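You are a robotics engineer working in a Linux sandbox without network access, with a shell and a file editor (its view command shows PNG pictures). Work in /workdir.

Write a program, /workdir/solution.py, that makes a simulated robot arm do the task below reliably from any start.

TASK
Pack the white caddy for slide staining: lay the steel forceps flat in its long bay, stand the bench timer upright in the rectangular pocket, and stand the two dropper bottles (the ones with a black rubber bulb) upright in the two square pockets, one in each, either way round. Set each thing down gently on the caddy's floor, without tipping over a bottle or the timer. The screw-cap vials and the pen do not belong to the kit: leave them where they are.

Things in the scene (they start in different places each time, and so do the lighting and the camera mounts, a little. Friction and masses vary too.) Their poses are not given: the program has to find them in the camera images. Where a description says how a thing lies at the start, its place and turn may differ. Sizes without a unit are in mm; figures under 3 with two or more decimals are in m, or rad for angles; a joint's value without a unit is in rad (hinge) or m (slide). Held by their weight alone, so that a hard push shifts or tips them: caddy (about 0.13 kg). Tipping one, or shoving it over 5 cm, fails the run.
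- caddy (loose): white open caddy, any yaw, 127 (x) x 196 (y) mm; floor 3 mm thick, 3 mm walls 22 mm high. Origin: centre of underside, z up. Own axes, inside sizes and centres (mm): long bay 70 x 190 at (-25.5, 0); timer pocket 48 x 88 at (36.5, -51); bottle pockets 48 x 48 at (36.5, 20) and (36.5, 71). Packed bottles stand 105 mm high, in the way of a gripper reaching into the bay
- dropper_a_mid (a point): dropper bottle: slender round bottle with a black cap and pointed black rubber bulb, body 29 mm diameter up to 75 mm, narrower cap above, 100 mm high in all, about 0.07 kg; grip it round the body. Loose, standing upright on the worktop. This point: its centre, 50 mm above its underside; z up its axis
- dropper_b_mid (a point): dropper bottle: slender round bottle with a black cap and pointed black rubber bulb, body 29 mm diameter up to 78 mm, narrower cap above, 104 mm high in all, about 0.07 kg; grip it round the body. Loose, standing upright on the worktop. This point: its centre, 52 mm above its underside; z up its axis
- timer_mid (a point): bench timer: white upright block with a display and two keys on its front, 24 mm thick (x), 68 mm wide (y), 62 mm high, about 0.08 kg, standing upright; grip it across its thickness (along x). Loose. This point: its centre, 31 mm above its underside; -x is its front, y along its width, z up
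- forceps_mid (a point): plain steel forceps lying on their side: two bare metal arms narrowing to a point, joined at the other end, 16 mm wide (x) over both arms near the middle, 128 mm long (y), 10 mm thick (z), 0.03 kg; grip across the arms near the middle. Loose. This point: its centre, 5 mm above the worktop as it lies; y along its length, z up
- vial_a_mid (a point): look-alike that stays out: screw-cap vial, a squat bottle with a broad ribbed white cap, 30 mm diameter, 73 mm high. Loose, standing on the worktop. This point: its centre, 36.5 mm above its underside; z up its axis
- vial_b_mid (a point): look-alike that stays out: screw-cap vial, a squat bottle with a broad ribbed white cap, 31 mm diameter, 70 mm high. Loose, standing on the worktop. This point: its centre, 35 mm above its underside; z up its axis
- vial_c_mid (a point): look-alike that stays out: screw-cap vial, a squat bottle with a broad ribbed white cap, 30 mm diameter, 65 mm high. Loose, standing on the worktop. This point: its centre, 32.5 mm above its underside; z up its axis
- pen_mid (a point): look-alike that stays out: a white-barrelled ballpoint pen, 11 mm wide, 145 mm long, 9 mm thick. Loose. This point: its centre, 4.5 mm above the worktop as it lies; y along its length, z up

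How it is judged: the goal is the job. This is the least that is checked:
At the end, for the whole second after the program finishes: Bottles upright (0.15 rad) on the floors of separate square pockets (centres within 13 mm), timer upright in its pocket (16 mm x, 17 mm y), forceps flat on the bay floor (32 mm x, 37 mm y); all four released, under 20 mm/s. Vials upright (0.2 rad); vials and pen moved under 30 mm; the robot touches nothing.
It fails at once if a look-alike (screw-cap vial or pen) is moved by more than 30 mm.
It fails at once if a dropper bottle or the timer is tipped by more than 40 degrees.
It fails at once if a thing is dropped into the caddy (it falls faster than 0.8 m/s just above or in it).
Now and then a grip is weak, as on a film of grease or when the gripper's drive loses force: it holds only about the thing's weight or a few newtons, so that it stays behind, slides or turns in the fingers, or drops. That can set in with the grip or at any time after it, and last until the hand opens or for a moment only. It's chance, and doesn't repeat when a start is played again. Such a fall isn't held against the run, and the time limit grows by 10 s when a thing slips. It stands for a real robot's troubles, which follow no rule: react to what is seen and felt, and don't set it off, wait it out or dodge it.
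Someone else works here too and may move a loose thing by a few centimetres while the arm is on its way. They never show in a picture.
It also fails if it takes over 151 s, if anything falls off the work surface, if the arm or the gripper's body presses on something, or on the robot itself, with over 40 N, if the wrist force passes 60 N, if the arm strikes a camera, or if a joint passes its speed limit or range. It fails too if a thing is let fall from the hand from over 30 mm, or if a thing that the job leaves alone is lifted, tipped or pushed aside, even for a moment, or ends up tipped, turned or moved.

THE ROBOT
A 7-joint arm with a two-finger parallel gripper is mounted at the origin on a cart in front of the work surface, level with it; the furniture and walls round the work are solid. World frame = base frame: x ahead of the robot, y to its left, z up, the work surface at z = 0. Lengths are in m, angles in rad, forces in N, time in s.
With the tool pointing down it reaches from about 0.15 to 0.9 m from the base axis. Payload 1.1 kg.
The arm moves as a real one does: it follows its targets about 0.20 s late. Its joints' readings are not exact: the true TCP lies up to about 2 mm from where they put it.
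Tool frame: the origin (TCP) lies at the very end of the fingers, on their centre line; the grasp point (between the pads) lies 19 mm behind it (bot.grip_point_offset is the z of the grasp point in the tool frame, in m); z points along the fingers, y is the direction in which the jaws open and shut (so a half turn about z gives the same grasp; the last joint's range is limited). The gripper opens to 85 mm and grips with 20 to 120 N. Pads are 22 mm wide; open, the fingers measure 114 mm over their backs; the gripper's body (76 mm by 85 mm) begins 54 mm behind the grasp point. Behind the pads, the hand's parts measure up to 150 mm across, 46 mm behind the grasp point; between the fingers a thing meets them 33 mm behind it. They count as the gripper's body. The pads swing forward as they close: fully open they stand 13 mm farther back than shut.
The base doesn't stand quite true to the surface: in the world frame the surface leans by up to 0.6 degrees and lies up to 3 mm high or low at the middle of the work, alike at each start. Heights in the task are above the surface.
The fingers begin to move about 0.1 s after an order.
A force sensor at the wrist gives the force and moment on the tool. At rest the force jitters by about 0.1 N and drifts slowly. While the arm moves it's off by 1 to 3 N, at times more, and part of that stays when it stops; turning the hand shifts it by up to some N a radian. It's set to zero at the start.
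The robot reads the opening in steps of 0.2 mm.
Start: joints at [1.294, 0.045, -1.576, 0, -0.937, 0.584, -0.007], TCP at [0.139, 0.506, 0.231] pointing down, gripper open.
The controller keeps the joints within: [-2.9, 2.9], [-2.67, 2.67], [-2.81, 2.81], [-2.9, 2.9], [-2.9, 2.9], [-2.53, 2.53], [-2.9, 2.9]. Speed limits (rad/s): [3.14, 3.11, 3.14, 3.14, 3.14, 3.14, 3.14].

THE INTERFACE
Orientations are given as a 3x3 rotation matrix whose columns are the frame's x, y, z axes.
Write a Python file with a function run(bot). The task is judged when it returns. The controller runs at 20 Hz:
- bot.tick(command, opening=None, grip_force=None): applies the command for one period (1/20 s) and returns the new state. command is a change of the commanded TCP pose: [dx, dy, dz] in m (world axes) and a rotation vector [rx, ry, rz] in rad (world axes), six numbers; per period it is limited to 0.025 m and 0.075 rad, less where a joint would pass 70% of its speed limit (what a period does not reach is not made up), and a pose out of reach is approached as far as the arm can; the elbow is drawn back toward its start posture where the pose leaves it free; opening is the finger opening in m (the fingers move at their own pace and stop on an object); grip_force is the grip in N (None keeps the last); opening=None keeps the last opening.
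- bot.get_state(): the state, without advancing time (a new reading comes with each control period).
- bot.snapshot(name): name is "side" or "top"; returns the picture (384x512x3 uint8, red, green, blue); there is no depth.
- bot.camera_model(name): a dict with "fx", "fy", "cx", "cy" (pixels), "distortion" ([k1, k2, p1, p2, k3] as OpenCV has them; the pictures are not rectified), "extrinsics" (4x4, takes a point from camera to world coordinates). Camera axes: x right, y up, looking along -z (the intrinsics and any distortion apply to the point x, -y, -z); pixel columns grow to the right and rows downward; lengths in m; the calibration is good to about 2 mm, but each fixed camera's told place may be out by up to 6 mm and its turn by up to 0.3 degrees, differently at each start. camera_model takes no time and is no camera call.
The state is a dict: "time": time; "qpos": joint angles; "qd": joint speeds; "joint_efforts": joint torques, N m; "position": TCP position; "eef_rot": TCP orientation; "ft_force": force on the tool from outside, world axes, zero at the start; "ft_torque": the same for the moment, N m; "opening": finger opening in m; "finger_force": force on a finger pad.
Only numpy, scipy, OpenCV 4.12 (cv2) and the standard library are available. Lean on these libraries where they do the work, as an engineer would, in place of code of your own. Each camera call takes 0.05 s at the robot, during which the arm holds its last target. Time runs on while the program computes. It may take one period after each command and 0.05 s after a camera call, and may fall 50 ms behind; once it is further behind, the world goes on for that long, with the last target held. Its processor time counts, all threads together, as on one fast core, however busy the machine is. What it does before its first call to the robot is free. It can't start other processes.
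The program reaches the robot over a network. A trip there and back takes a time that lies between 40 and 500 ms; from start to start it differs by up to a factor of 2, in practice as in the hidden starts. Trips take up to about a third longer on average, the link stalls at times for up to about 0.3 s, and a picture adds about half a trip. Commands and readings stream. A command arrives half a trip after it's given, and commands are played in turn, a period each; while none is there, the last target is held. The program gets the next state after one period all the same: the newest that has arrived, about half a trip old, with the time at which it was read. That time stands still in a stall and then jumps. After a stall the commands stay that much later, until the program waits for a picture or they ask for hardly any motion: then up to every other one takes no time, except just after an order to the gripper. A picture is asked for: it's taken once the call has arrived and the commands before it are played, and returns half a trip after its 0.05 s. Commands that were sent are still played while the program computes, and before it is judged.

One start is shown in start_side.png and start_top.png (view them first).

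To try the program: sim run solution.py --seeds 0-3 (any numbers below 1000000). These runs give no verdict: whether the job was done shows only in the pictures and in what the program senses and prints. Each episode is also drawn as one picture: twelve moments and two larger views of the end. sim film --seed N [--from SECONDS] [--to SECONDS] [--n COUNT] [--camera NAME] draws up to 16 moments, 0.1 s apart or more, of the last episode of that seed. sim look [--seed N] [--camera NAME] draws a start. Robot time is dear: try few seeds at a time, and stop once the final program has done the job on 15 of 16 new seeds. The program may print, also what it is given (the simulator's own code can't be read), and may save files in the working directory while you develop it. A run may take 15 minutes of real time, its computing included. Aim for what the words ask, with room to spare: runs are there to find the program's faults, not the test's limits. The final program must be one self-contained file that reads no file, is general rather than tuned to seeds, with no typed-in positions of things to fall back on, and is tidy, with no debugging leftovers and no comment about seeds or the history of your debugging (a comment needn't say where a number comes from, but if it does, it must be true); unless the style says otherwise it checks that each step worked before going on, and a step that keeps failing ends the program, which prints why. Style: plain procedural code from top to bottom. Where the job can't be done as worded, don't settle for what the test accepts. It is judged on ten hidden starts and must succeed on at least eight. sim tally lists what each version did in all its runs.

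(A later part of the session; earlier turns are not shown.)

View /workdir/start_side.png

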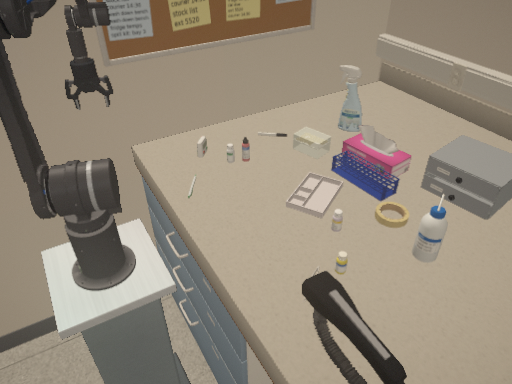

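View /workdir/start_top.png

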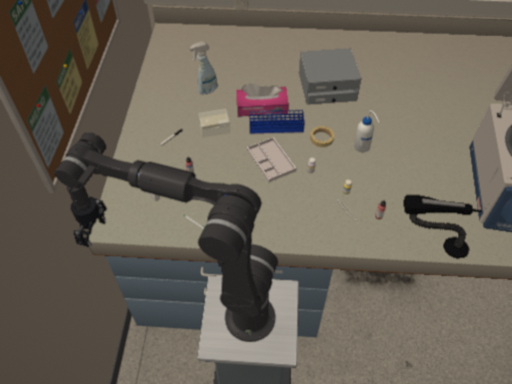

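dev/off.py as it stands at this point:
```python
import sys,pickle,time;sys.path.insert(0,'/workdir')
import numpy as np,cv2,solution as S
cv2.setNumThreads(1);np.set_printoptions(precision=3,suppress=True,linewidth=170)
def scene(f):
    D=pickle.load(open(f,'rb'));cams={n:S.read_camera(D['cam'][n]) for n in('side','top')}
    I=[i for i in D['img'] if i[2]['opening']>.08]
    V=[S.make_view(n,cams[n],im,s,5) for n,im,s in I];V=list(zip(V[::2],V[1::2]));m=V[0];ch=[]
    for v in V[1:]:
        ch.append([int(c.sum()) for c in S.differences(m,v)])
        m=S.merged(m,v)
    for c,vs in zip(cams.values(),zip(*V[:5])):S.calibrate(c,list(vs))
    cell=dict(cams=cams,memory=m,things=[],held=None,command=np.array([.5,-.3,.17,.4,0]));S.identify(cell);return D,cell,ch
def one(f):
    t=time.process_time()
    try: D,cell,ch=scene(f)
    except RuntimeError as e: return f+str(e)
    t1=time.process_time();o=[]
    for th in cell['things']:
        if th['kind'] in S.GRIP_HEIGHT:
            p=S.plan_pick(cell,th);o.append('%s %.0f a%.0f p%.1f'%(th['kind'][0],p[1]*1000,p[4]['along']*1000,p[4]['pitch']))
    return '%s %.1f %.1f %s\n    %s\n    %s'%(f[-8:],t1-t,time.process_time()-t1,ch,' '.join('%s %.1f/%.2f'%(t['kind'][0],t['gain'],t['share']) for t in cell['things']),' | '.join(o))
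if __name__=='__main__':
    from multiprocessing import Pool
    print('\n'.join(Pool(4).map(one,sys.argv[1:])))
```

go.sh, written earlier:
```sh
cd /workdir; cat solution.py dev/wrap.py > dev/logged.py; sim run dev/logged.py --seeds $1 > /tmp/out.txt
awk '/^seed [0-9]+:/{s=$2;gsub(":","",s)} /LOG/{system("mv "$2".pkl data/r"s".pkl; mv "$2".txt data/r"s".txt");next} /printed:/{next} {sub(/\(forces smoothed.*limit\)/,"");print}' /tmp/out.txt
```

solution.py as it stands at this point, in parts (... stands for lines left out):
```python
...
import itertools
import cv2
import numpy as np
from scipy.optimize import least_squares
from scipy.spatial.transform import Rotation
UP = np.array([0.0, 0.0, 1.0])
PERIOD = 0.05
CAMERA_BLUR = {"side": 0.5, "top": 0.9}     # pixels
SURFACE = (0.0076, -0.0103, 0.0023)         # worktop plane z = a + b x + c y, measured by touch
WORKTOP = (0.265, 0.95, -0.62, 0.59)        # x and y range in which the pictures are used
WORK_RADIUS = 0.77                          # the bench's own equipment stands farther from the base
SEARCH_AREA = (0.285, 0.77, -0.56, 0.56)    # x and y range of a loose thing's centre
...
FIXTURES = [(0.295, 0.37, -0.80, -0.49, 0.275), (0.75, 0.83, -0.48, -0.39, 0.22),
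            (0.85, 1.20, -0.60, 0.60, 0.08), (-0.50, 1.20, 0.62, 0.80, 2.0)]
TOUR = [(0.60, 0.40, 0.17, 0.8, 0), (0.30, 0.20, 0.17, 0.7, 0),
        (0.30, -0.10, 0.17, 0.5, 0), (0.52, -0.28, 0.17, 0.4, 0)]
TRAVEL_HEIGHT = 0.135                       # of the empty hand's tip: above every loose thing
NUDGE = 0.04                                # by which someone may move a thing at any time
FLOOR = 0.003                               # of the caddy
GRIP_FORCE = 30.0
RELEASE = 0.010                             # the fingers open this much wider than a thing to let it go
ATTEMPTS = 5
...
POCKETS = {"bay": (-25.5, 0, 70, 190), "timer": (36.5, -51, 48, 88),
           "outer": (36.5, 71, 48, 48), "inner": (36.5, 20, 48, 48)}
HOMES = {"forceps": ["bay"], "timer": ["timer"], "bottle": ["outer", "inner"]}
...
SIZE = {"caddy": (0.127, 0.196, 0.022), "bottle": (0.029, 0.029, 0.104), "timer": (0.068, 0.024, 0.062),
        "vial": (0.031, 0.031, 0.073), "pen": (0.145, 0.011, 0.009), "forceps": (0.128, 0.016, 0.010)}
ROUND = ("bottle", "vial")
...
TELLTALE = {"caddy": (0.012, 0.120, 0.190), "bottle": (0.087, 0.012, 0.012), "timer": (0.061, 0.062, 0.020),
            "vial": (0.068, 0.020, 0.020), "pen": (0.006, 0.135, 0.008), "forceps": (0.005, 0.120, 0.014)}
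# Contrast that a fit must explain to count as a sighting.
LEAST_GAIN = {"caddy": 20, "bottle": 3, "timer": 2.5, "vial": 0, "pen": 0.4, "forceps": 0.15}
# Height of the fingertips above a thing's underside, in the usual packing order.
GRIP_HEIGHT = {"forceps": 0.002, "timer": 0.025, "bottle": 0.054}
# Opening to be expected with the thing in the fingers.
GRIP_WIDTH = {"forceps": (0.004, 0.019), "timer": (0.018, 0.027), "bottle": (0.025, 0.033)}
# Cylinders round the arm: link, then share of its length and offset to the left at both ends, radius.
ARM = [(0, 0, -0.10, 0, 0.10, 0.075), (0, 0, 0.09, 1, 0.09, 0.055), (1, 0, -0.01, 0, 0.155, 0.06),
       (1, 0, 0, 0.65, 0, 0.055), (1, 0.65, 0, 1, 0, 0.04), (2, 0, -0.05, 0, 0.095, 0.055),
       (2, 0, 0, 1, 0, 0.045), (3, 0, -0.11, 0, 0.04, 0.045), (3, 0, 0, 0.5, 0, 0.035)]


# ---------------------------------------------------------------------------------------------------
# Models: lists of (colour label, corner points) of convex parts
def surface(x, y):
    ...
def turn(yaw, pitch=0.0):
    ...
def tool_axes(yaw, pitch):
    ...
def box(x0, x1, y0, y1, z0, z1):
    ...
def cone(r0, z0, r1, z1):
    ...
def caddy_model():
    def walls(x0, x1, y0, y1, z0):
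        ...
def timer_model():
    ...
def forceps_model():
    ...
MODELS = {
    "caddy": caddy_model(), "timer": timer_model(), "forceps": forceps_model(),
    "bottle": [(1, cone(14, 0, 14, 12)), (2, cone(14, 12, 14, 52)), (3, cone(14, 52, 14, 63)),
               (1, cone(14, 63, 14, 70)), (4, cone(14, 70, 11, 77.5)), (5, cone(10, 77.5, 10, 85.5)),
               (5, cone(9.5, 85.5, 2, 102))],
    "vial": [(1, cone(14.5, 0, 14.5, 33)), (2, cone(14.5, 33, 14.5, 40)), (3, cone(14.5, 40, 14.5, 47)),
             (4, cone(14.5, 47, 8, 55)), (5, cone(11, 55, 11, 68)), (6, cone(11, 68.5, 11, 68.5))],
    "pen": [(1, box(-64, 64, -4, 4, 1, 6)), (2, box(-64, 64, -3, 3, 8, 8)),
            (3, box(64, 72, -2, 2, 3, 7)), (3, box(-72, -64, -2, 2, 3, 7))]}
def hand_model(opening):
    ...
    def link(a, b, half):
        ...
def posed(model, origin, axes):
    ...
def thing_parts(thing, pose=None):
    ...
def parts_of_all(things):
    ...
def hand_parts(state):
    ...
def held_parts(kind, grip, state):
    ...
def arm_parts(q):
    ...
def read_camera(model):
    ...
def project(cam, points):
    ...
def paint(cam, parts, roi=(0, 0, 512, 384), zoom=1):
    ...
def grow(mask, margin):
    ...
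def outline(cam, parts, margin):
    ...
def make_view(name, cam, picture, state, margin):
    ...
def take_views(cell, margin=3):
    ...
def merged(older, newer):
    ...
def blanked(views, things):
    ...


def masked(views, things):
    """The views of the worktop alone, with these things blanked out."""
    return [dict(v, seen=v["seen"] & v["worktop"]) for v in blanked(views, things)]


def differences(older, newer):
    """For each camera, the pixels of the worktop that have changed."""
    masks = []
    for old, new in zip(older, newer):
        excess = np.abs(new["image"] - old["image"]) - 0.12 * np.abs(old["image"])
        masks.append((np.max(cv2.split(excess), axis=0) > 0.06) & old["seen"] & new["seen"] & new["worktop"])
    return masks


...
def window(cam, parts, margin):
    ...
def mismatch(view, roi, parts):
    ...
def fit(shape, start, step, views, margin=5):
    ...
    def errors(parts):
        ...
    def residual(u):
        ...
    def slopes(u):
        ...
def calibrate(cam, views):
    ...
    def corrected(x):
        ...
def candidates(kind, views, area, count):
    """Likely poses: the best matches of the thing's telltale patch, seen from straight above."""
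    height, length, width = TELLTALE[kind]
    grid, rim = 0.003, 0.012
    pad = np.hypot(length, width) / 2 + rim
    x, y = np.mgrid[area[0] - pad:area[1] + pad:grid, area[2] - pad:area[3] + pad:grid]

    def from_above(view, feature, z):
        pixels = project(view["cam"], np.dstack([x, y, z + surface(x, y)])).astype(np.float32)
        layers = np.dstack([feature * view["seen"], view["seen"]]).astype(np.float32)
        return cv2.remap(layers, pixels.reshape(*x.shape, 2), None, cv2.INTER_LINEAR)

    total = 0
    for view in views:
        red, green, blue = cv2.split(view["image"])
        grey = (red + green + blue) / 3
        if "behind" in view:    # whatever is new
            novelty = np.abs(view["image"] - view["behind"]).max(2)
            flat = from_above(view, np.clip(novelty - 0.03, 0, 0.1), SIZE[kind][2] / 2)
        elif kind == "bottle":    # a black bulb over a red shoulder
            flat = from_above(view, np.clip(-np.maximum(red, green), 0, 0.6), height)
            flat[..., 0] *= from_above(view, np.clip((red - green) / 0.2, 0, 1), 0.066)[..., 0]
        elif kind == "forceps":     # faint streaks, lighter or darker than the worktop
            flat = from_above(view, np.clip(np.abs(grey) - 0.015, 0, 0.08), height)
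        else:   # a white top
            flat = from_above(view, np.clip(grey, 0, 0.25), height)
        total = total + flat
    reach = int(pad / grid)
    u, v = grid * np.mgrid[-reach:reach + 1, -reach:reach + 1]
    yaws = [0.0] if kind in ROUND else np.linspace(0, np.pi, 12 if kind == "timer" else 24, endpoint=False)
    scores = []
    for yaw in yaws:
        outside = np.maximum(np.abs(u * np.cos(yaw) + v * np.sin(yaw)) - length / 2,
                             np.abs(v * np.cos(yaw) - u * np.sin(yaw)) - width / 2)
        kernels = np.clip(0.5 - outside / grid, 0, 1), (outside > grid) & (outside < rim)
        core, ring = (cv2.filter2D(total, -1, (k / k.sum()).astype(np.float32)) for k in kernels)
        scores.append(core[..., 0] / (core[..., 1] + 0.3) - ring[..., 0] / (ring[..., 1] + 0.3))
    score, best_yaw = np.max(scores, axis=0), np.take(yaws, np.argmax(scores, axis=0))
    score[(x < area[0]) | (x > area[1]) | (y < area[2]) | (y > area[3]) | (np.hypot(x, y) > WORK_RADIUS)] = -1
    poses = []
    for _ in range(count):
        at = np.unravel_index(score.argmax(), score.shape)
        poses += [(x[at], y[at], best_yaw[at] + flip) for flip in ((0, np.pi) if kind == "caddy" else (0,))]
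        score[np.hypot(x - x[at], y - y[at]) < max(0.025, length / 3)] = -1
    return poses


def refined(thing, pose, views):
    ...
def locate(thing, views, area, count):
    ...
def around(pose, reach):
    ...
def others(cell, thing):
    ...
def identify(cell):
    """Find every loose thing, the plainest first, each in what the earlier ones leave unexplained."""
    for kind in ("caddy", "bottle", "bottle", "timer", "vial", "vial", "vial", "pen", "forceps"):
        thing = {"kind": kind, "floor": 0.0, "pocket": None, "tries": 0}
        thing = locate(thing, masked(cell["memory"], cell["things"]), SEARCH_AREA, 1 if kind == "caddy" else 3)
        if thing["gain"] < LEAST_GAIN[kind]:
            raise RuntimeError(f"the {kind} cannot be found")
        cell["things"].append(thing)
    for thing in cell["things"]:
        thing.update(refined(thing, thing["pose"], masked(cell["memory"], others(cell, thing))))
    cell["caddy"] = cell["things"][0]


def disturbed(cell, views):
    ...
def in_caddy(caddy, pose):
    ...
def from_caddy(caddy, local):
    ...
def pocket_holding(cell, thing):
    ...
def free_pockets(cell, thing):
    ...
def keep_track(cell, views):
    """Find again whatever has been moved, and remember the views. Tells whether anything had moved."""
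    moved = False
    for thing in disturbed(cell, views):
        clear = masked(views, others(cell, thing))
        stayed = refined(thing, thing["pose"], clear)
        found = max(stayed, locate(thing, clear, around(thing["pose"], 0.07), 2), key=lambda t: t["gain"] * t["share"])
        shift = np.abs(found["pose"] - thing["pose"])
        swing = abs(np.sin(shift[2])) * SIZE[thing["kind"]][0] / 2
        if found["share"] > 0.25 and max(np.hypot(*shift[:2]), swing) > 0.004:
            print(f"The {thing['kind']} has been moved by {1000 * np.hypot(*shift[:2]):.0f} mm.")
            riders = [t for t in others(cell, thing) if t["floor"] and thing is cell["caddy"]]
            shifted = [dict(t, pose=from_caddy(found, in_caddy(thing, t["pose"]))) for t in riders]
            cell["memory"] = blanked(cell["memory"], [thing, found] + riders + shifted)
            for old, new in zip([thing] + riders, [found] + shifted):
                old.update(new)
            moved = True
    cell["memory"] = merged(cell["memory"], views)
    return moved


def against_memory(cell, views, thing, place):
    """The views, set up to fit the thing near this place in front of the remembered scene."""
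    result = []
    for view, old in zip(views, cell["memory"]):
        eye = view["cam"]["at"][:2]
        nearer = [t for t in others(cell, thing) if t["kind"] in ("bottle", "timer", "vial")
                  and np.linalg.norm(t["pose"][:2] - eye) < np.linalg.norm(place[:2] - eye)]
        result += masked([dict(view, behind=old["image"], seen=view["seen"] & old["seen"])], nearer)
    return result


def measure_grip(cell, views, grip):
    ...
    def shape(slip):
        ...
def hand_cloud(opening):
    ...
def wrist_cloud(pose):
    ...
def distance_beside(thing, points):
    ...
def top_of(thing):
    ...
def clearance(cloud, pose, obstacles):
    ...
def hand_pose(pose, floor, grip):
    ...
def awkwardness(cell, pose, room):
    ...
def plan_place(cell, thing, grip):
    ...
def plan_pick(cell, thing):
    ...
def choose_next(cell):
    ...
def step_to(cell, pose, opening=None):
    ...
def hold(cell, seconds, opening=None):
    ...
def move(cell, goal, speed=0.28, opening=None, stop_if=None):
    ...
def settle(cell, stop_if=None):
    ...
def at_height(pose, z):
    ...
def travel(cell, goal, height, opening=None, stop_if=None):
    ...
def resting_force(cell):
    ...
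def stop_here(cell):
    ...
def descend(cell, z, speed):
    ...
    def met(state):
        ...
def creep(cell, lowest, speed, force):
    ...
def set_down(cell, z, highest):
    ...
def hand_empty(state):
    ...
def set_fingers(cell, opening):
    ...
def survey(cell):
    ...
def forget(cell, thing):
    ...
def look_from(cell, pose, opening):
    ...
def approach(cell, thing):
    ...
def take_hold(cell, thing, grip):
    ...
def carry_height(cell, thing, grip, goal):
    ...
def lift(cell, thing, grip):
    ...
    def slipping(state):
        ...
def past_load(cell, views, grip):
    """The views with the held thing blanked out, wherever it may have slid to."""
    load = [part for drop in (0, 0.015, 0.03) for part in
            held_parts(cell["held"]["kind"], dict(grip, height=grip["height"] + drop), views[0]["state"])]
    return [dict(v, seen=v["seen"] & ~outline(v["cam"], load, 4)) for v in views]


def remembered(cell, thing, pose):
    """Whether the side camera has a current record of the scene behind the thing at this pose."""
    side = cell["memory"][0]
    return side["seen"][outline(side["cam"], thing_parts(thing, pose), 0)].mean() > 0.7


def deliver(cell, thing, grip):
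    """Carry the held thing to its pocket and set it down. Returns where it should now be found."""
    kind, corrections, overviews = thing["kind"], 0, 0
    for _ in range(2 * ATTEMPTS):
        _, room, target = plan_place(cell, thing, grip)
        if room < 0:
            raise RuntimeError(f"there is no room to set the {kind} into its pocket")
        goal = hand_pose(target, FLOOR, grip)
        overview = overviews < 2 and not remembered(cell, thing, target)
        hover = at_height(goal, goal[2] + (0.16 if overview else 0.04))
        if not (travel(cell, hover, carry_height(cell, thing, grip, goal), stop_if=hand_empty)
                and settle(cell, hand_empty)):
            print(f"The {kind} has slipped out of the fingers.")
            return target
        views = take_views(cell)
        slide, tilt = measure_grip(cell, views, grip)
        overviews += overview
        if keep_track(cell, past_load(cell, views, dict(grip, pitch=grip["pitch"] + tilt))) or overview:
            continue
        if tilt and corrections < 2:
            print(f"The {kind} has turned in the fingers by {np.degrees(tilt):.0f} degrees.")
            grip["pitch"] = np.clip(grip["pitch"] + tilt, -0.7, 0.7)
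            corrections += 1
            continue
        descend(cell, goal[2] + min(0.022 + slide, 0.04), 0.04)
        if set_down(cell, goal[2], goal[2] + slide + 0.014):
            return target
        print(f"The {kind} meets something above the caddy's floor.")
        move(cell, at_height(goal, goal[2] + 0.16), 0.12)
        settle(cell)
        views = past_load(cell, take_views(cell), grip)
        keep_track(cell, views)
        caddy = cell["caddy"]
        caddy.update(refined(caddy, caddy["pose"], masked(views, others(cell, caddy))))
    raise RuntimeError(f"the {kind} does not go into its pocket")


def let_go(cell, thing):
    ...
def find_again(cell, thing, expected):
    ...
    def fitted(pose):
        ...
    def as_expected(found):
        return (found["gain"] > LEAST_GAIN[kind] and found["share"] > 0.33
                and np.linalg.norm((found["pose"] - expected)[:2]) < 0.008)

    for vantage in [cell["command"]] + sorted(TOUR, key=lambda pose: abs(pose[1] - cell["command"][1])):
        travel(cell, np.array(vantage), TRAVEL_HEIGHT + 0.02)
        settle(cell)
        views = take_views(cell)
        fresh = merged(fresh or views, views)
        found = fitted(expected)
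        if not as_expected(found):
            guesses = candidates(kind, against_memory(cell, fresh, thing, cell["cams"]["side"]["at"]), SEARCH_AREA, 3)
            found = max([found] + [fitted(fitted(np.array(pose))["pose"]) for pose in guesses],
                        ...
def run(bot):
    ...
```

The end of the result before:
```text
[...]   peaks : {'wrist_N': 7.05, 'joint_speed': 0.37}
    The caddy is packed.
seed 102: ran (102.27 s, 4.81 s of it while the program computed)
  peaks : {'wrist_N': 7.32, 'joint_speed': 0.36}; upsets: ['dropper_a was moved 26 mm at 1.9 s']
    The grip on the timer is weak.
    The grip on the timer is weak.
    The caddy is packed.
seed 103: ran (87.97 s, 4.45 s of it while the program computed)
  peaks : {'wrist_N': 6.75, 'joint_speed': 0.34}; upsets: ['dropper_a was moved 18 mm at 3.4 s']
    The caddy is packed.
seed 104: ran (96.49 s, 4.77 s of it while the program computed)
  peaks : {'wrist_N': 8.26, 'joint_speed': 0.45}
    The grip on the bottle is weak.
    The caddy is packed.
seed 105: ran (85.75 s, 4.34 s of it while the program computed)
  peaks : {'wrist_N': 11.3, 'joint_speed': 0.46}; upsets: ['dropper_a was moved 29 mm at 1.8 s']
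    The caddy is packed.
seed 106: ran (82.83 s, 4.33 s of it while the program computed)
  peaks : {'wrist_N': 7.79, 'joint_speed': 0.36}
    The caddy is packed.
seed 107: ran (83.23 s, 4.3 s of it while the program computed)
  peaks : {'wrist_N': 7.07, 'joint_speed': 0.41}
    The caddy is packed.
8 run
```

```bash
cd /workdir; sim run solution.py --seeds 108-115 | grep -vE "drawn|printed" | sed 's/(forces smoothed.*limit)//'; python3 - <<'E'
import cv2,glob,numpy as np
for n,ks in (('a',range(100,108)),('b',range(108,116))):
    T=[]
    for k in ks:
        im=cv2.imread(glob.glob(f'pics/film_*_{k}.png')[-1]);t=cv2.resize(im[790:1050,730:1070],None,fx=1.45,fy=1.45,interpolation=cv2.INTER_CUBIC);cv2.putText(t,str(k),(5,20),0,.7,(0,255,255),2);T.append(t)
    cv2.imwrite(f'/tmp/{n}.png',np.vstack([np.hstack(T[:4]),np.hstack(T[4:])]))
E
sim tally | tail -20
```

View /tmp/a.png

View /tmp/b.png

```text
seed 108: ran (98.47 s, 4.22 s of it while the program computed)
  peaks : {'wrist_N': 7.74, 'joint_speed': 0.46}; upsets: ['dropper_a was moved 27 mm at 8.0 s']
    The caddy is packed.
seed 109: ran (87.23 s, 4.57 s of it while the program computed)
  peaks : {'wrist_N': 10.69, 'joint_speed': 0.42}
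    The forceps has turned in the fingers by -15 degrees.
    The caddy is packed.
seed 110: stopped at 57.08 s: the force at the wrist passed 60 N (57.08 s, 6.57 s of it while the program computed)
  peaks : {'wrist_N': 60.3, 'joint_speed': 0.36}
    The timer has been moved by 15 mm.
    The timer has been moved by 16 mm.
    The timer has been moved by 88 mm.
    The timer has been moved by 88 mm.
    The timer has been moved by 16 mm.
    The timer has been moved by 56 mm.
    The timer has been moved by 63 mm.
    The timer has been moved by 68 mm.
    The timer has been moved by 68 mm.
    The timer has been moved by 17 mm.
    The hand met something on its way down to the timer.
seed 111: stopped at 17.66 s: the force at the wrist passed 60 N (17.66 s, 3.38 s of it while the program computed)
  peaks : {'wrist_N': 60.3, 'joint_speed': 0.36}
seed 112: ran (93.3 s, 4.53 s of it while the program computed)
  peaks : {'wrist_N': 12.72, 'joint_speed': 0.44}
    The grip on the bottle is weak.
    The caddy is packed.
seed 113: ran (103.97 s, 4.53 s of it while the program computed)
  peaks : {'wrist_N': 7.77, 'joint_speed': 0.46}
    The grip on the forceps is weak.
    The grip on the bottle is weak.
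    The caddy is packed.
seed 114: ran (83.31 s, 4.63 s of it while the program computed)
  peaks : {'wrist_N': 6.27, 'joint_speed': 0.43}
    The caddy is packed.
seed 115: ran (87.54 s, 4.26 s of it while the program computed)
  peaks : {'wrist_N': 8.94, 'joint_speed': 0.44}
    The caddy is packed.
8 run
versions 1-2: 21 runs
version 3, dev/touch.py: 3 runs, on seeds 20-22; peak wrist force 38 N, highest fall 0 mm, largest shift of a thing to be left alone 0 mm
version 4, dev/logged.py: 3 runs, on seeds 0-2; peak wrist force 11 N, highest fall 0 mm, largest shift of a thing to be left alone 0 mm
version 5, dev/logged.py: 8 runs, on seeds 0,3,5-7,9,13,20; peak wrist force 10 N, highest fall 0 mm, largest shift of a thing to be left alone 0 mm
version 6, dev/logged.py: 4 runs, on seeds 30-33; peak wrist force 12 N, highest fall 0 mm, largest shift of a thing to be left alone 0 mm
version 7, dev/logged.py: 1 runs, on seeds 31; peak wrist force 7 N, highest fall 0 mm, largest shift of a thing to be left alone 0 mm
version 8, dev/logged.py: 1 runs, on seeds 4; peak wrist force 12 N, highest fall 2 mm, largest shift of a thing to be left alone 0 mm
version 9, dev/logged.py: 1 runs, on seeds 12; peak wrist force 25 N, highest fall 0 mm, largest shift of a thing to be left alone 0 mm
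version 10, dev/logged.py: 1 runs, on seeds 18; peak wrist force 8 N, highest fall 0 mm, largest shift of a thing to be left alone 0 mm
version 11, dev/logged.py: 1 runs, on seeds 18; peak wrist force 8 N, highest fall 0 mm, largest shift of a thing to be left alone 0 mm
version 12, dev/logged.py: 1 runs, on seeds 16; peak wrist force 17 N, highest fall 0 mm, largest shift of a thing to be left alone 0 mm
version 13, dev/logged.py: 10 runs, on seeds 40-49; peak wrist force 10 N, highest fall 0 mm, largest shift of a thing to be left alone 0 mm
version 14, solution.py as it stands: 16 runs, on seeds 100-115; peak wrist force 60 N, highest fall 0 mm, largest shift of a thing to be left alone 0 mm
```

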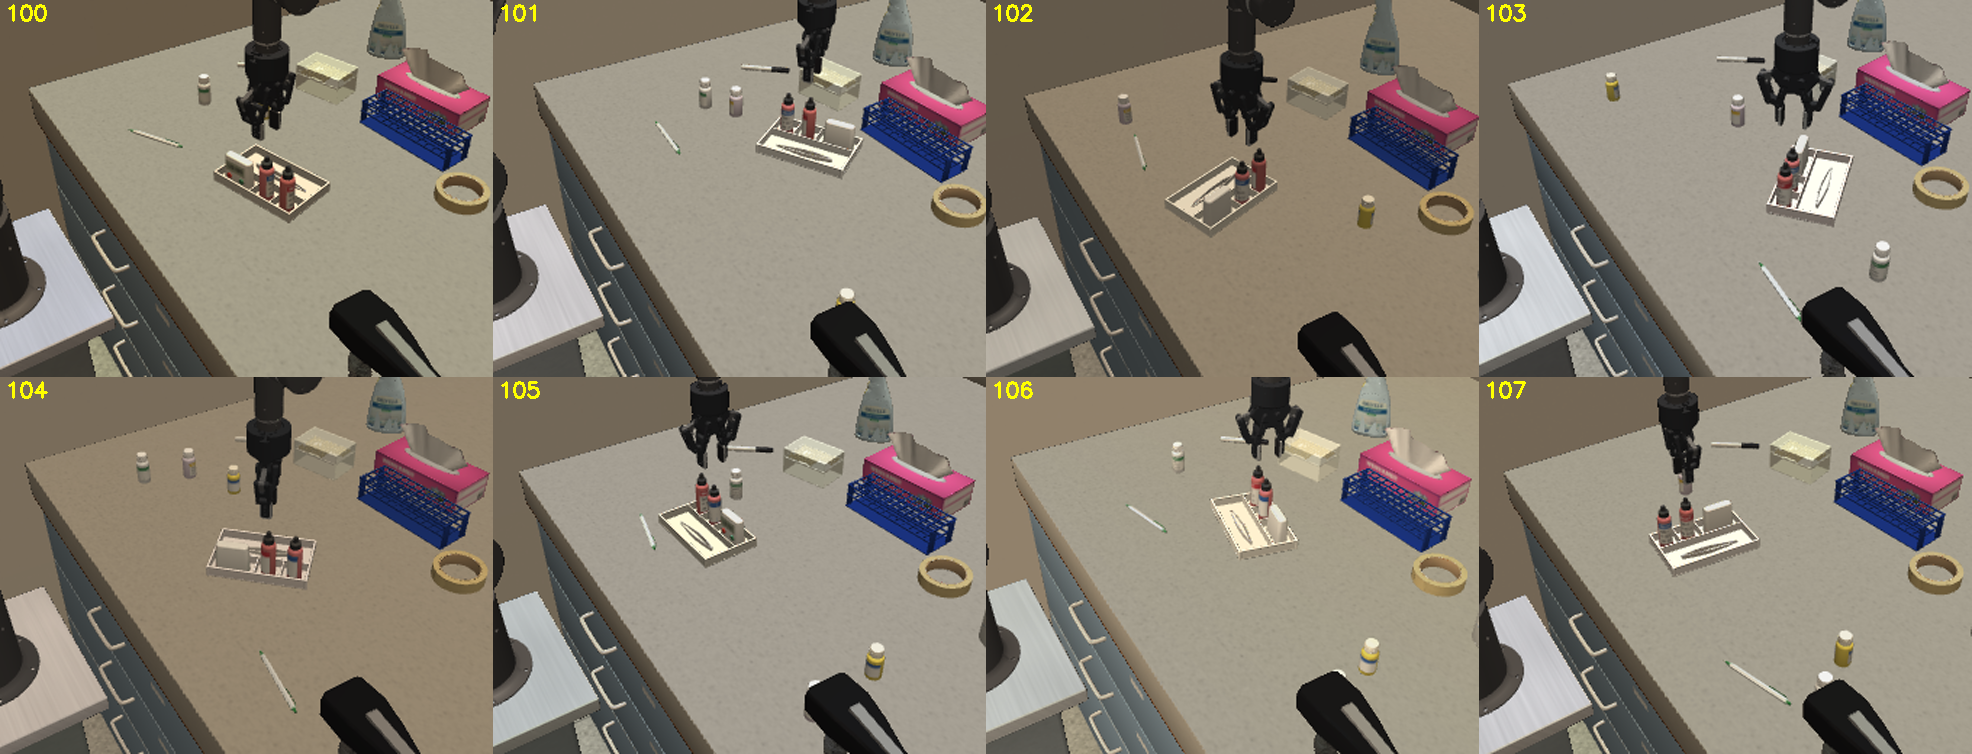

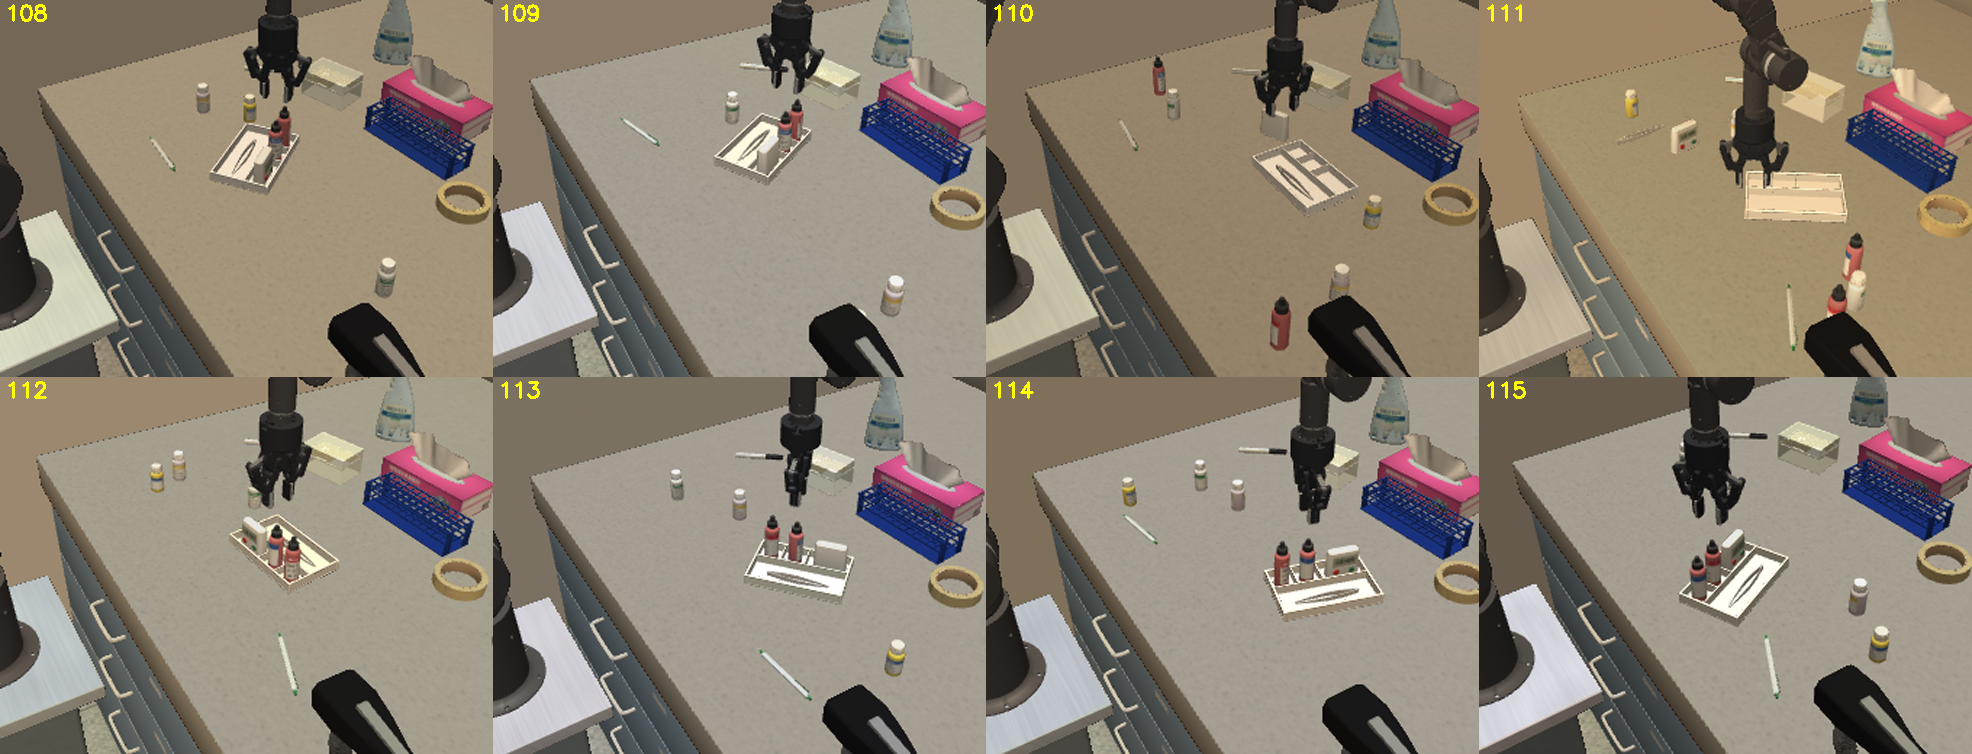

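```bash
cd /workdir; cat > dev/inj_stop.py <<'E'

def inject(B, bot):
    real = globals()['keep_track']; n = [0]
    def keep_track(cell, views):
        snap = dict(things=[dict(t) for t in cell['things']], memory=cell['memory'], views=views, cams=cell['cams'])
        r = real(cell, views)
        if r:
            n[0] += 1; _pk.dump(snap, open(f'/tmp/kt{n[0]}.pkl', 'wb'))
            if n[0] == 3: raise RuntimeError('dev stop')
        return r
    globals()['keep_track'] = keep_track
E
cat > dev/inj_survey.py <<'E'

def inject(B, bot):
    def choose_next(cell): raise RuntimeError('dev stop')
    globals()['choose_next'] = choose_next
E
bash dev/go.sh 110 dev/inj_stop.py; bash dev/go.sh 111 dev/inj_survey.py; cat data/r111.txt; head -12 data/r110.txt; tail -22 data/r110.txt
cat > dev/show.py <<'E'
import sys;sys.path.insert(0,'dev')
from off import *
def draw(views,things):
    T=[]
    for v,(x0,y0,h) in zip(views,((150,110,220),(120,100,160))):
        im=cv2.resize(np.clip((v['image']+1)*150*(.4+.6*v['seen'][...,None]),0,255).astype('uint8')[y0:y0+h,x0:x0+280,::-1],None,fx=3.3,fy=3.3)
        for th in things:
            P=np.vstack([p for _,p in S.thing_parts(th)]);u=((S.project(v['cam'],P)-[x0,y0]+.5)*3.3).astype(np.int32)
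            cv2.polylines(im,[cv2.convexHull(u)],True,{'forceps':(0,0,255),'timer':(255,0,0)}.get(th['kind'],(0,200,0)))
        T.append(im)
    return np.vstack(T)
if __name__=='__main__':
    D,cell,_=scene('data/r111.pkl');K=pickle.load(open('/tmp/kt1.pkl','rb'))
    cv2.imwrite('/tmp/a.png',np.hstack([draw(cell['memory'],cell['things']),draw(K['views'],K['things'])]))
    cv2.imwrite('/tmp/b.png',draw(K['memory'],K['things']))
E
python3 dev/show.py
```

View /tmp/a.png

```text
seed 110: ran (19.89 s, 3.62 s of it while the program computed)
  peaks : {'wrist_N': 1.27, 'joint_speed': 0.36}
    15.1 The timer has been moved by 67 mm.
    16.6 The timer has been moved by 67 mm.
    18.6 The timer has been moved by 17 mm.
    18.6 Stopped: dev stop.
seed 110 drawn, picture: /workdir/pics/film_72_110.png
1 run
seed 111: ran (13.92 s, 3.21 s of it while the program computed)
  peaks : {'wrist_N': 0.94, 'joint_speed': 0.36}
    12.6 Stopped: dev stop.
seed 111 drawn, picture: /workdir/pics/film_73_111.png
1 run
   9.7 survey 
  12.6 identify 
        {kind=caddy tries=0 pose=(0.6551 -0.0634 5.717) gain=95.27 share=0.4774}
        {kind=bottle tries=0 pose=(0.4854 -0.3582 0) gain=17.15 share=0.8464}
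        {kind=bottle tries=0 pose=(0.586 -0.2782 0) gain=14.28 share=0.6189}
        {kind=timer tries=0 pose=(0.5165 0.2182 0.1732) gain=17.06 share=0.8112}
        {kind=vial tries=0 pose=(0.64 0.1979 0) gain=10.14 share=0.7126}
        {kind=vial tries=0 pose=(0.5471 -0.334 0) gain=9.834 share=0.6817}
        {kind=vial tries=0 pose=(0.5466 -0.0503 0) gain=12.64 share=0.5758}
        {kind=pen tries=0 pose=(0.4398 -0.301 1.014) gain=8.271 share=0.7032}
        {kind=forceps tries=0 pose=(0.5545 -0.0023 0.9754) gain=11.92 share=0.3955}
  12.6 >>> Stopped: dev stop.
   9.0 survey 
  11.4 identify 
        {kind=caddy tries=0 pose=(0.6464 -0.0305 0.0102) gain=160.4 share=0.8995}
        {kind=bottle tries=0 pose=(0.372 -0.355 0) gain=35.37 share=0.8302}
        {kind=bottle tries=0 pose=(0.5431 0.438 0) gain=21.28 share=0.8525}
        {kind=timer tries=0 pose=(0.6854 0.1376 2.023) gain=14.56 share=0.8805}
        {kind=vial tries=0 pose=(0.5097 -0.3255 0) gain=9.676 share=0.7623}
        {kind=vial tries=0 pose=(0.6753 -0.2118 0) gain=9.588 share=0.7107}
        {kind=vial tries=0 pose=(0.5238 0.3194 0) gain=6.772 share=0.7281}
        {kind=pen tries=0 pose=(0.3967 0.3038 1.441) gain=2.362 share=0.5689}
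        {kind=forceps tries=0 pose=(0.3349 -0.2966 0.7049) gain=1.377 share=0.3757}
  11.6 plan_pick forceps(6.423 0.0133 (0.3349 -0.2966 0.0112 0.7049 0.55) 0.042 {along=0 pitch=0.55 height=0.0077})
   9.0 survey 
  11.4 identify 
        {kind=caddy tries=0 pose=(0.6464 -0.0305 0.0102) gain=160.4 share=0.8995}
        {kind=bottle tries=0 pose=(0.372 -0.355 0) gain=35.37 share=0.8302}
        {kind=bottle tries=0 pose=(0.5431 0.438 0) gain=21.28 share=0.8525}
        {kind=timer tries=0 pose=(0.6854 0.1376 2.023) gain=14.56 share=0.8805}
        {kind=vial tries=0 pose=(0.5097 -0.3255 0) gain=9.676 share=0.7623}
        {kind=vial tries=0 pose=(0.6753 -0.2118 0) gain=9.588 share=0.7107}
        {kind=vial tries=0 pose=(0.5238 0.3194 0) gain=6.772 share=0.7281}
        {kind=pen tries=0 pose=(0.3967 0.3038 1.441) gain=2.362 share=0.5689}
        {kind=forceps tries=0 pose=(0.3349 -0.2966 0.7049) gain=1.377 share=0.3757}
  11.6 plan_pick forceps(6.423 0.0133 (0.3349 -0.2966 0.0112 0.7049 0.55) 0.042 {along=0 pitch=0.55 height=0.0077})
  11.6 plan_pick forceps(6.423 0.0133 (0.3349 -0.2966 0.0112 0.7049 0.55) 0.042 {along=0 pitch=0.55 height=0.0077})
  14.9 disturbed (timer)
  15.1 >>> The timer has been moved by 67 mm.
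  15.1 plan_pick forceps(6.21 0.0133 (0.3349 -0.2966 0.0112 0.7049 0.55) 0.042 {along=0 pitch=0.55 height=0.0077})
  16.4 disturbed (timer)
  16.6 >>> The timer has been moved by 67 mm.
  16.7 plan_pick forceps(6.21 0.0133 (0.3349 -0.2966 0.0112 0.7049 0.55) 0.042 {along=0 pitch=0.55 height=0.0077})
  18.4 disturbed (timer)
  18.6 >>> The timer has been moved by 17 mm.
  18.6 >>> Stopped: dev stop.
```

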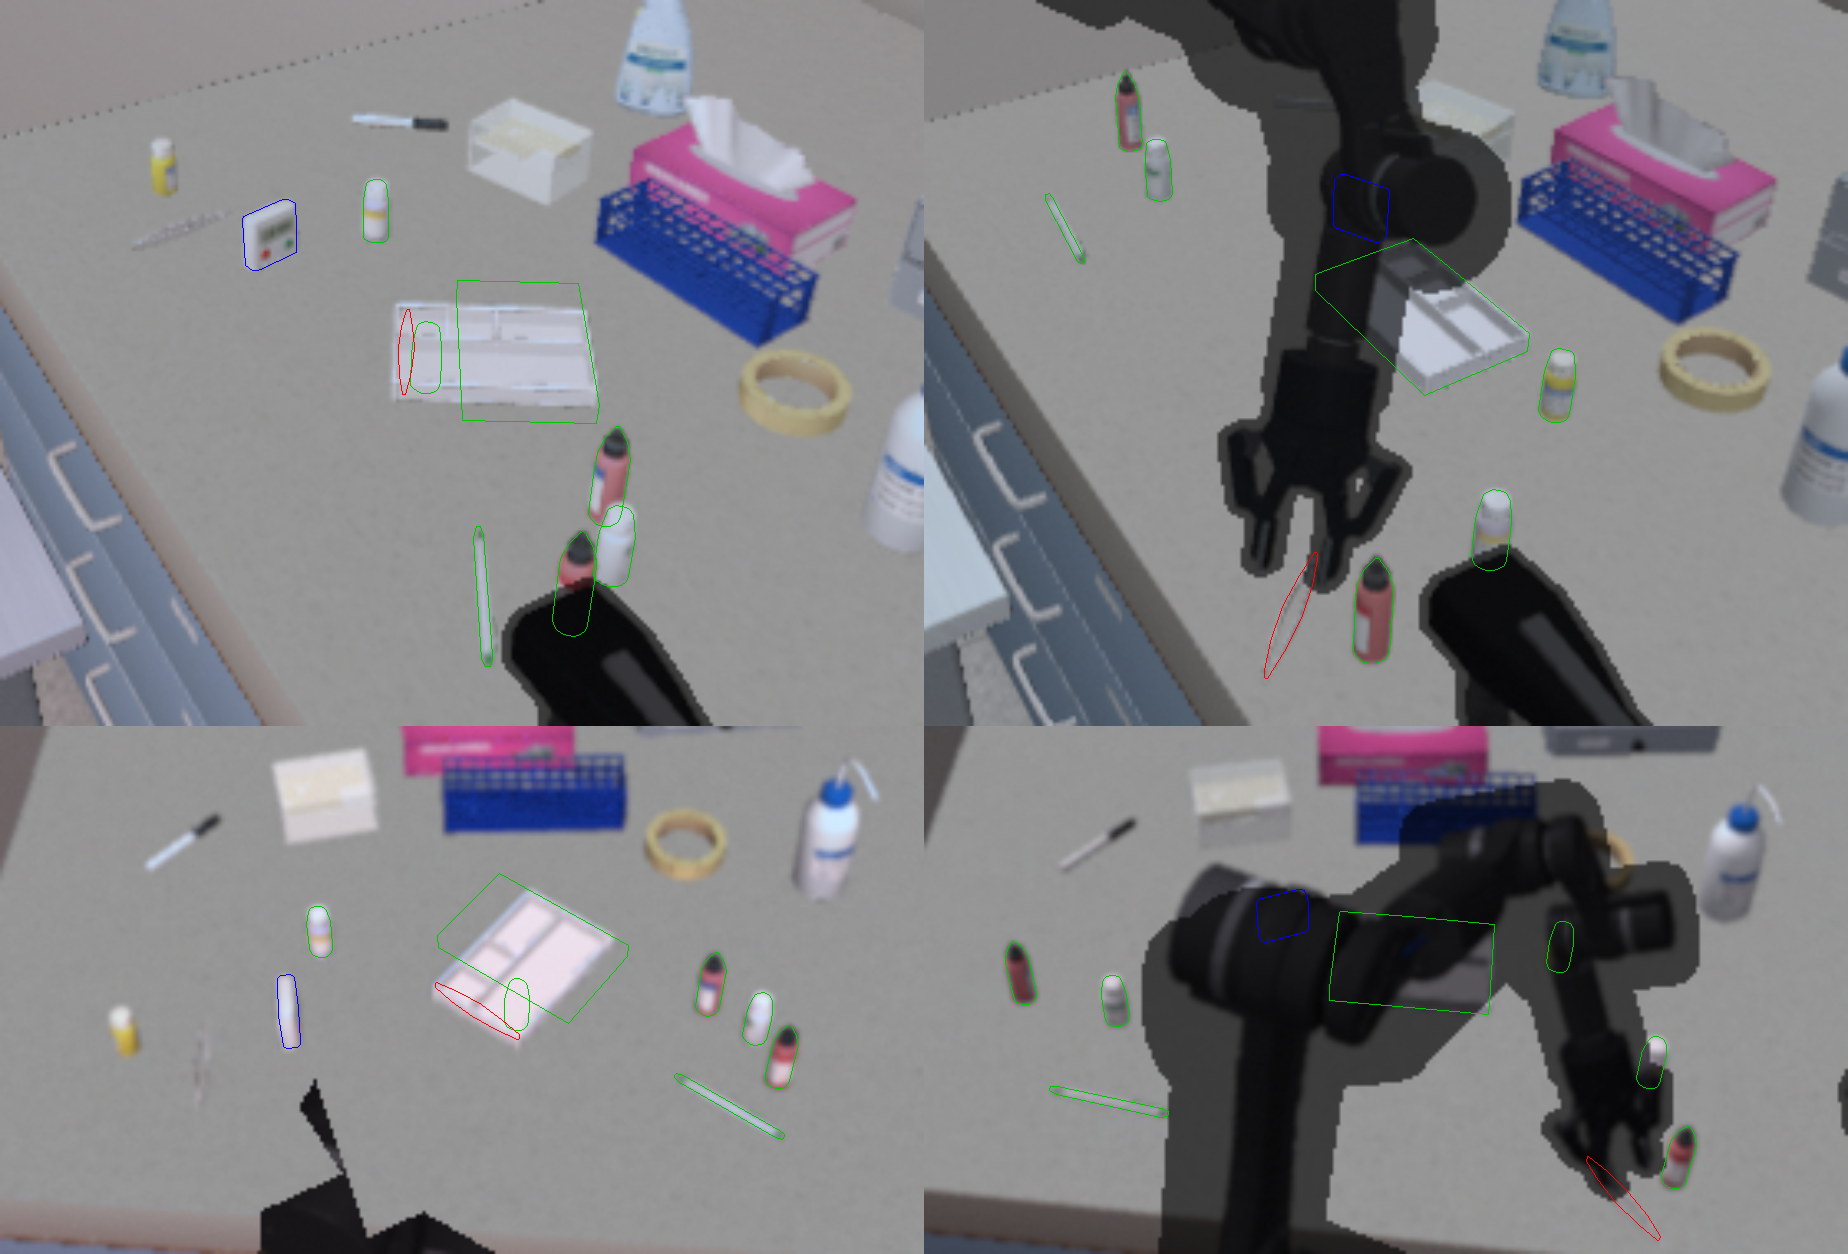

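```bash
cd /workdir; cat > dev/dbg.py <<'E'
import sys;sys.path.insert(0,'dev')
from off import *
D,cell,_=scene('data/r111.pkl');V=S.masked(cell['memory'],[]);th=cell['things'][0]
for p in S.candidates('caddy',V,S.SEARCH_AREA,3)+[(.61,-.05,1.0),(.61,-.05,4.14)]:
    r=S.refined(th,np.array(p),V);print(np.array(p),r['pose'],r['gain'],r['share'])
for v in V: print(np.array(S.candidates('caddy',[v],S.SEARCH_AREA,1)))
E
python3 dev/dbg.py
```

```text
[ 0.665 -0.075  2.618] [ 0.652 -0.067  2.581] 95.11195486250634 0.40496258106378086
[ 0.665 -0.075  5.76 ] [ 0.655 -0.065  5.715] 97.61408979052595 0.4156160369840744
[ 0.593 -0.021  2.487] [ 0.6   -0.029  2.563] 93.57184589019678 0.4163480739796916
[ 0.593 -0.021  5.629] [ 0.603 -0.028  5.725] 96.90510221827275 0.431179403201342
[ 0.623 -0.072  1.047] [ 0.622 -0.054  0.989] 247.8156170192136 0.9415120127080457
[ 0.623 -0.072  4.189] [ 0.623 -0.054  4.13 ] 225.05438859961384 0.8550365506737728
[ 0.61 -0.05  1.  ] [ 0.622 -0.054  0.987] 247.89484045960407 0.9432987212184665
[ 0.61 -0.05  4.14] [ 0.623 -0.054  4.13 ] 224.83865495803113 0.8555644615643063
[[ 0.656 -0.078  2.487]
 [ 0.656 -0.078  5.629]]
[[ 0.671 -0.069  2.618]
 [ 0.671 -0.069  5.76 ]]
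```

```bash
cd /workdir; python3 - <<'E'
s=open('solution.py').read()
def rep(a,b):
    global s
    assert s.count(a)==1,a
    s=s.replace(a,b)
rep("(1, 0, -0.01, 0, 0.155, 0.06)","(0, 1, -0.01, 1, 0.155, 0.06)")
rep("grid, rim = 0.003, 0.012","grid, rim = 0.003, max(0.012, width / 5)")
rep('''SEARCH_AREA, 1 if kind == "caddy" else 3)
        if thing["gain"] < LEAST_GAIN[kind]:''','''SEARCH_AREA, 3)
        if thing["gain"] < LEAST_GAIN[kind] or (kind == "caddy" and thing["share"] < 0.6):''')
rep('''        if found["share"] > 0.25 and max(np.hypot(*shift[:2]), swing) > 0.004:''',
'''        plain = (found["share"] > 0.4 and found["gain"] > LEAST_GAIN[thing["kind"]] / 2
                 and max(visible(view, found) for view in clear) > 0.4)
        if plain and max(np.hypot(*shift[:2]), swing) > 0.004:''')
rep('''            moved = True
''','''            moved = True
        elif not plain:
            views = blanked(views, [thing])     # so that the next look takes it up again
''')
rep('''def differences(''','''def visible(view, thing):
    """Share of the thing's outline that the view shows."""
    return view["seen"][outline(view["cam"], thing_parts(thing), 0)].mean()


def differences(''')
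i=s.index('def remembered');j=s.index('def deliver');s=s[:i]+s[j:]
rep('''        overview = overviews < 2 and not remembered(cell, thing, target)''','''        # The check afterwards needs a picture of the empty pocket: look from higher up if there is none.
        overview = overviews < 2 and visible(cell["memory"][0], dict(thing, pose=target)) < 0.7''')
rep('''def against_memory(cell, views, thing, place):
    """The views, set up to fit the thing near this place in front of the remembered scene."""''','''def against_memory(cell, views, thing, place=None):
    """The views, set up to fit the thing in front of the remembered scene, bar what hides this place."""''')
rep('''if t["kind"] in ("bottle", "timer", "vial")
''','''if place is not None and t["kind"] in ("bottle", "timer", "vial")
''')
rep('against_memory(cell, fresh, thing, cell["cams"]["side"]["at"])','against_memory(cell, fresh, thing)')
open('solution.py','w').write(s)
E
awk 'length>120{print FILENAME": "FNR}' solution.py
cat > dev/leak.py <<'E'
import sys;sys.path.insert(0,'dev')
from off import *
def one(f):
    D=pickle.load(open(f,'rb'));cams={n:S.read_camera(D['cam'][n]) for n in('side','top')}
    V=[S.make_view(n,cams[n],im,s,5) for n,im,s in D['img'][:10]]
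    for j in (0,1): S.calibrate(V[j]['cam'],V[j::2])
    o=[]
    for i,(n,im,s) in enumerate(D['img']):
        c=cams[n];robot=S.outline(c,S.arm_parts(s['qpos']),5)|S.outline(c,S.hand_parts(s),3)
        v=S.make_view(n,c,im,s,3);bg=np.max([np.where(w['seen'],w['image'].max(2),0.) for w in V[i%2::2]],0)
        bg=np.min([np.where(w['seen'],w['image'].max(2),0.) for w in V[i%2::2]],0)
        leak=(v['image'].max(2)<-.3)&(bg>-.15)&~robot&S.grow(robot,1)&v['worktop']
        if leak.sum()>7:o.append((n,round(s['time'],1),int(leak.sum()),round(s['qpos'][3],2)))
    return f,o
from multiprocessing import Pool
for r in Pool(4).map(one,sys.argv[1:]):print(*r)
E
export OMP_NUM_THREADS=1 OPENBLAS_NUM_THREADS=1; python3 dev/leak.py data/r{110,0,5,9,13,12,16,31,44}.pkl
for s in $(seq 200 299); do sim look --seed $s | awk -v s=$s '{system("mv "$2" /tmp/look"s".png")}'; done
python3 - <<'E'
import cv2,numpy as np
F=[]
for s in range(200,300):
    im=cv2.imread(f'/tmp/look{s}.png').astype(float);t=np.median(im[330:380,440:510].reshape(-1,3),0);w=np.median(im[80:110,150:250].reshape(-1,3),0);c=np.median(im[335:375,110:150].reshape(-1,3),0);f=np.median(im[320:380,0:60].reshape(-1,3),0)
    F.append([t.mean(),w.mean()/t.mean(),c.mean()/t.mean(),t[2]/t[0],t[1]*2/(t[0]+t[2])])
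F=np.array(F);pick=[]
for j in range(5):
    o=np.argsort(F[:,j]);print(j,F[o[[0,50,-1]],j].round(2),o[:3]+200,o[-4:]+200)
E
```

```text
data/r110.pkl []
data/r0.pkl [('side', 14.4, 12, np.float64(0.29)), ('side', 16.0, 21, np.float64(0.3)), ('top', 16.1, 16, np.float64(0.3)), ('side', 17.6, 18, np.float64(0.29)), ('top', 17.7, 14, np.float64(0.29)), ('top', 74.8, 9, np.float64(-0.0))]
data/r5.pkl [('side', 70.2, 9, np.float64(-0.0))]
data/r9.pkl [('side', 54.8, 19, np.float64(-0.0)), ('side', 56.5, 15, np.float64(-0.0))]
data/r13.pkl [('side', 68.7, 8, np.float64(0.0))]
data/r12.pkl []
data/r16.pkl [('top', 127.5, 9, np.float64(-0.0))]
data/r31.pkl [('side', 53.5, 13, np.float64(-0.0)), ('side', 69.7, 70, np.float64(-0.0)), ('side', 71.4, 60, np.float64(-0.0))]
data/r44.pkl []
0 [140.33 157.67 170.33] [271 229 285] [252 273 259 255]
1 [0.66 0.87 1.26] [259 292 248] [285 223 211 271]
2 [0.39 0.57 0.95] [259 219 246] [231 223 211 271]
3 [1.02 1.17 1.34] [245 293 236] [229 291 296 263]
4 [1.01 1.03 1.09] [293 236 289] [229 210 298 225]
```

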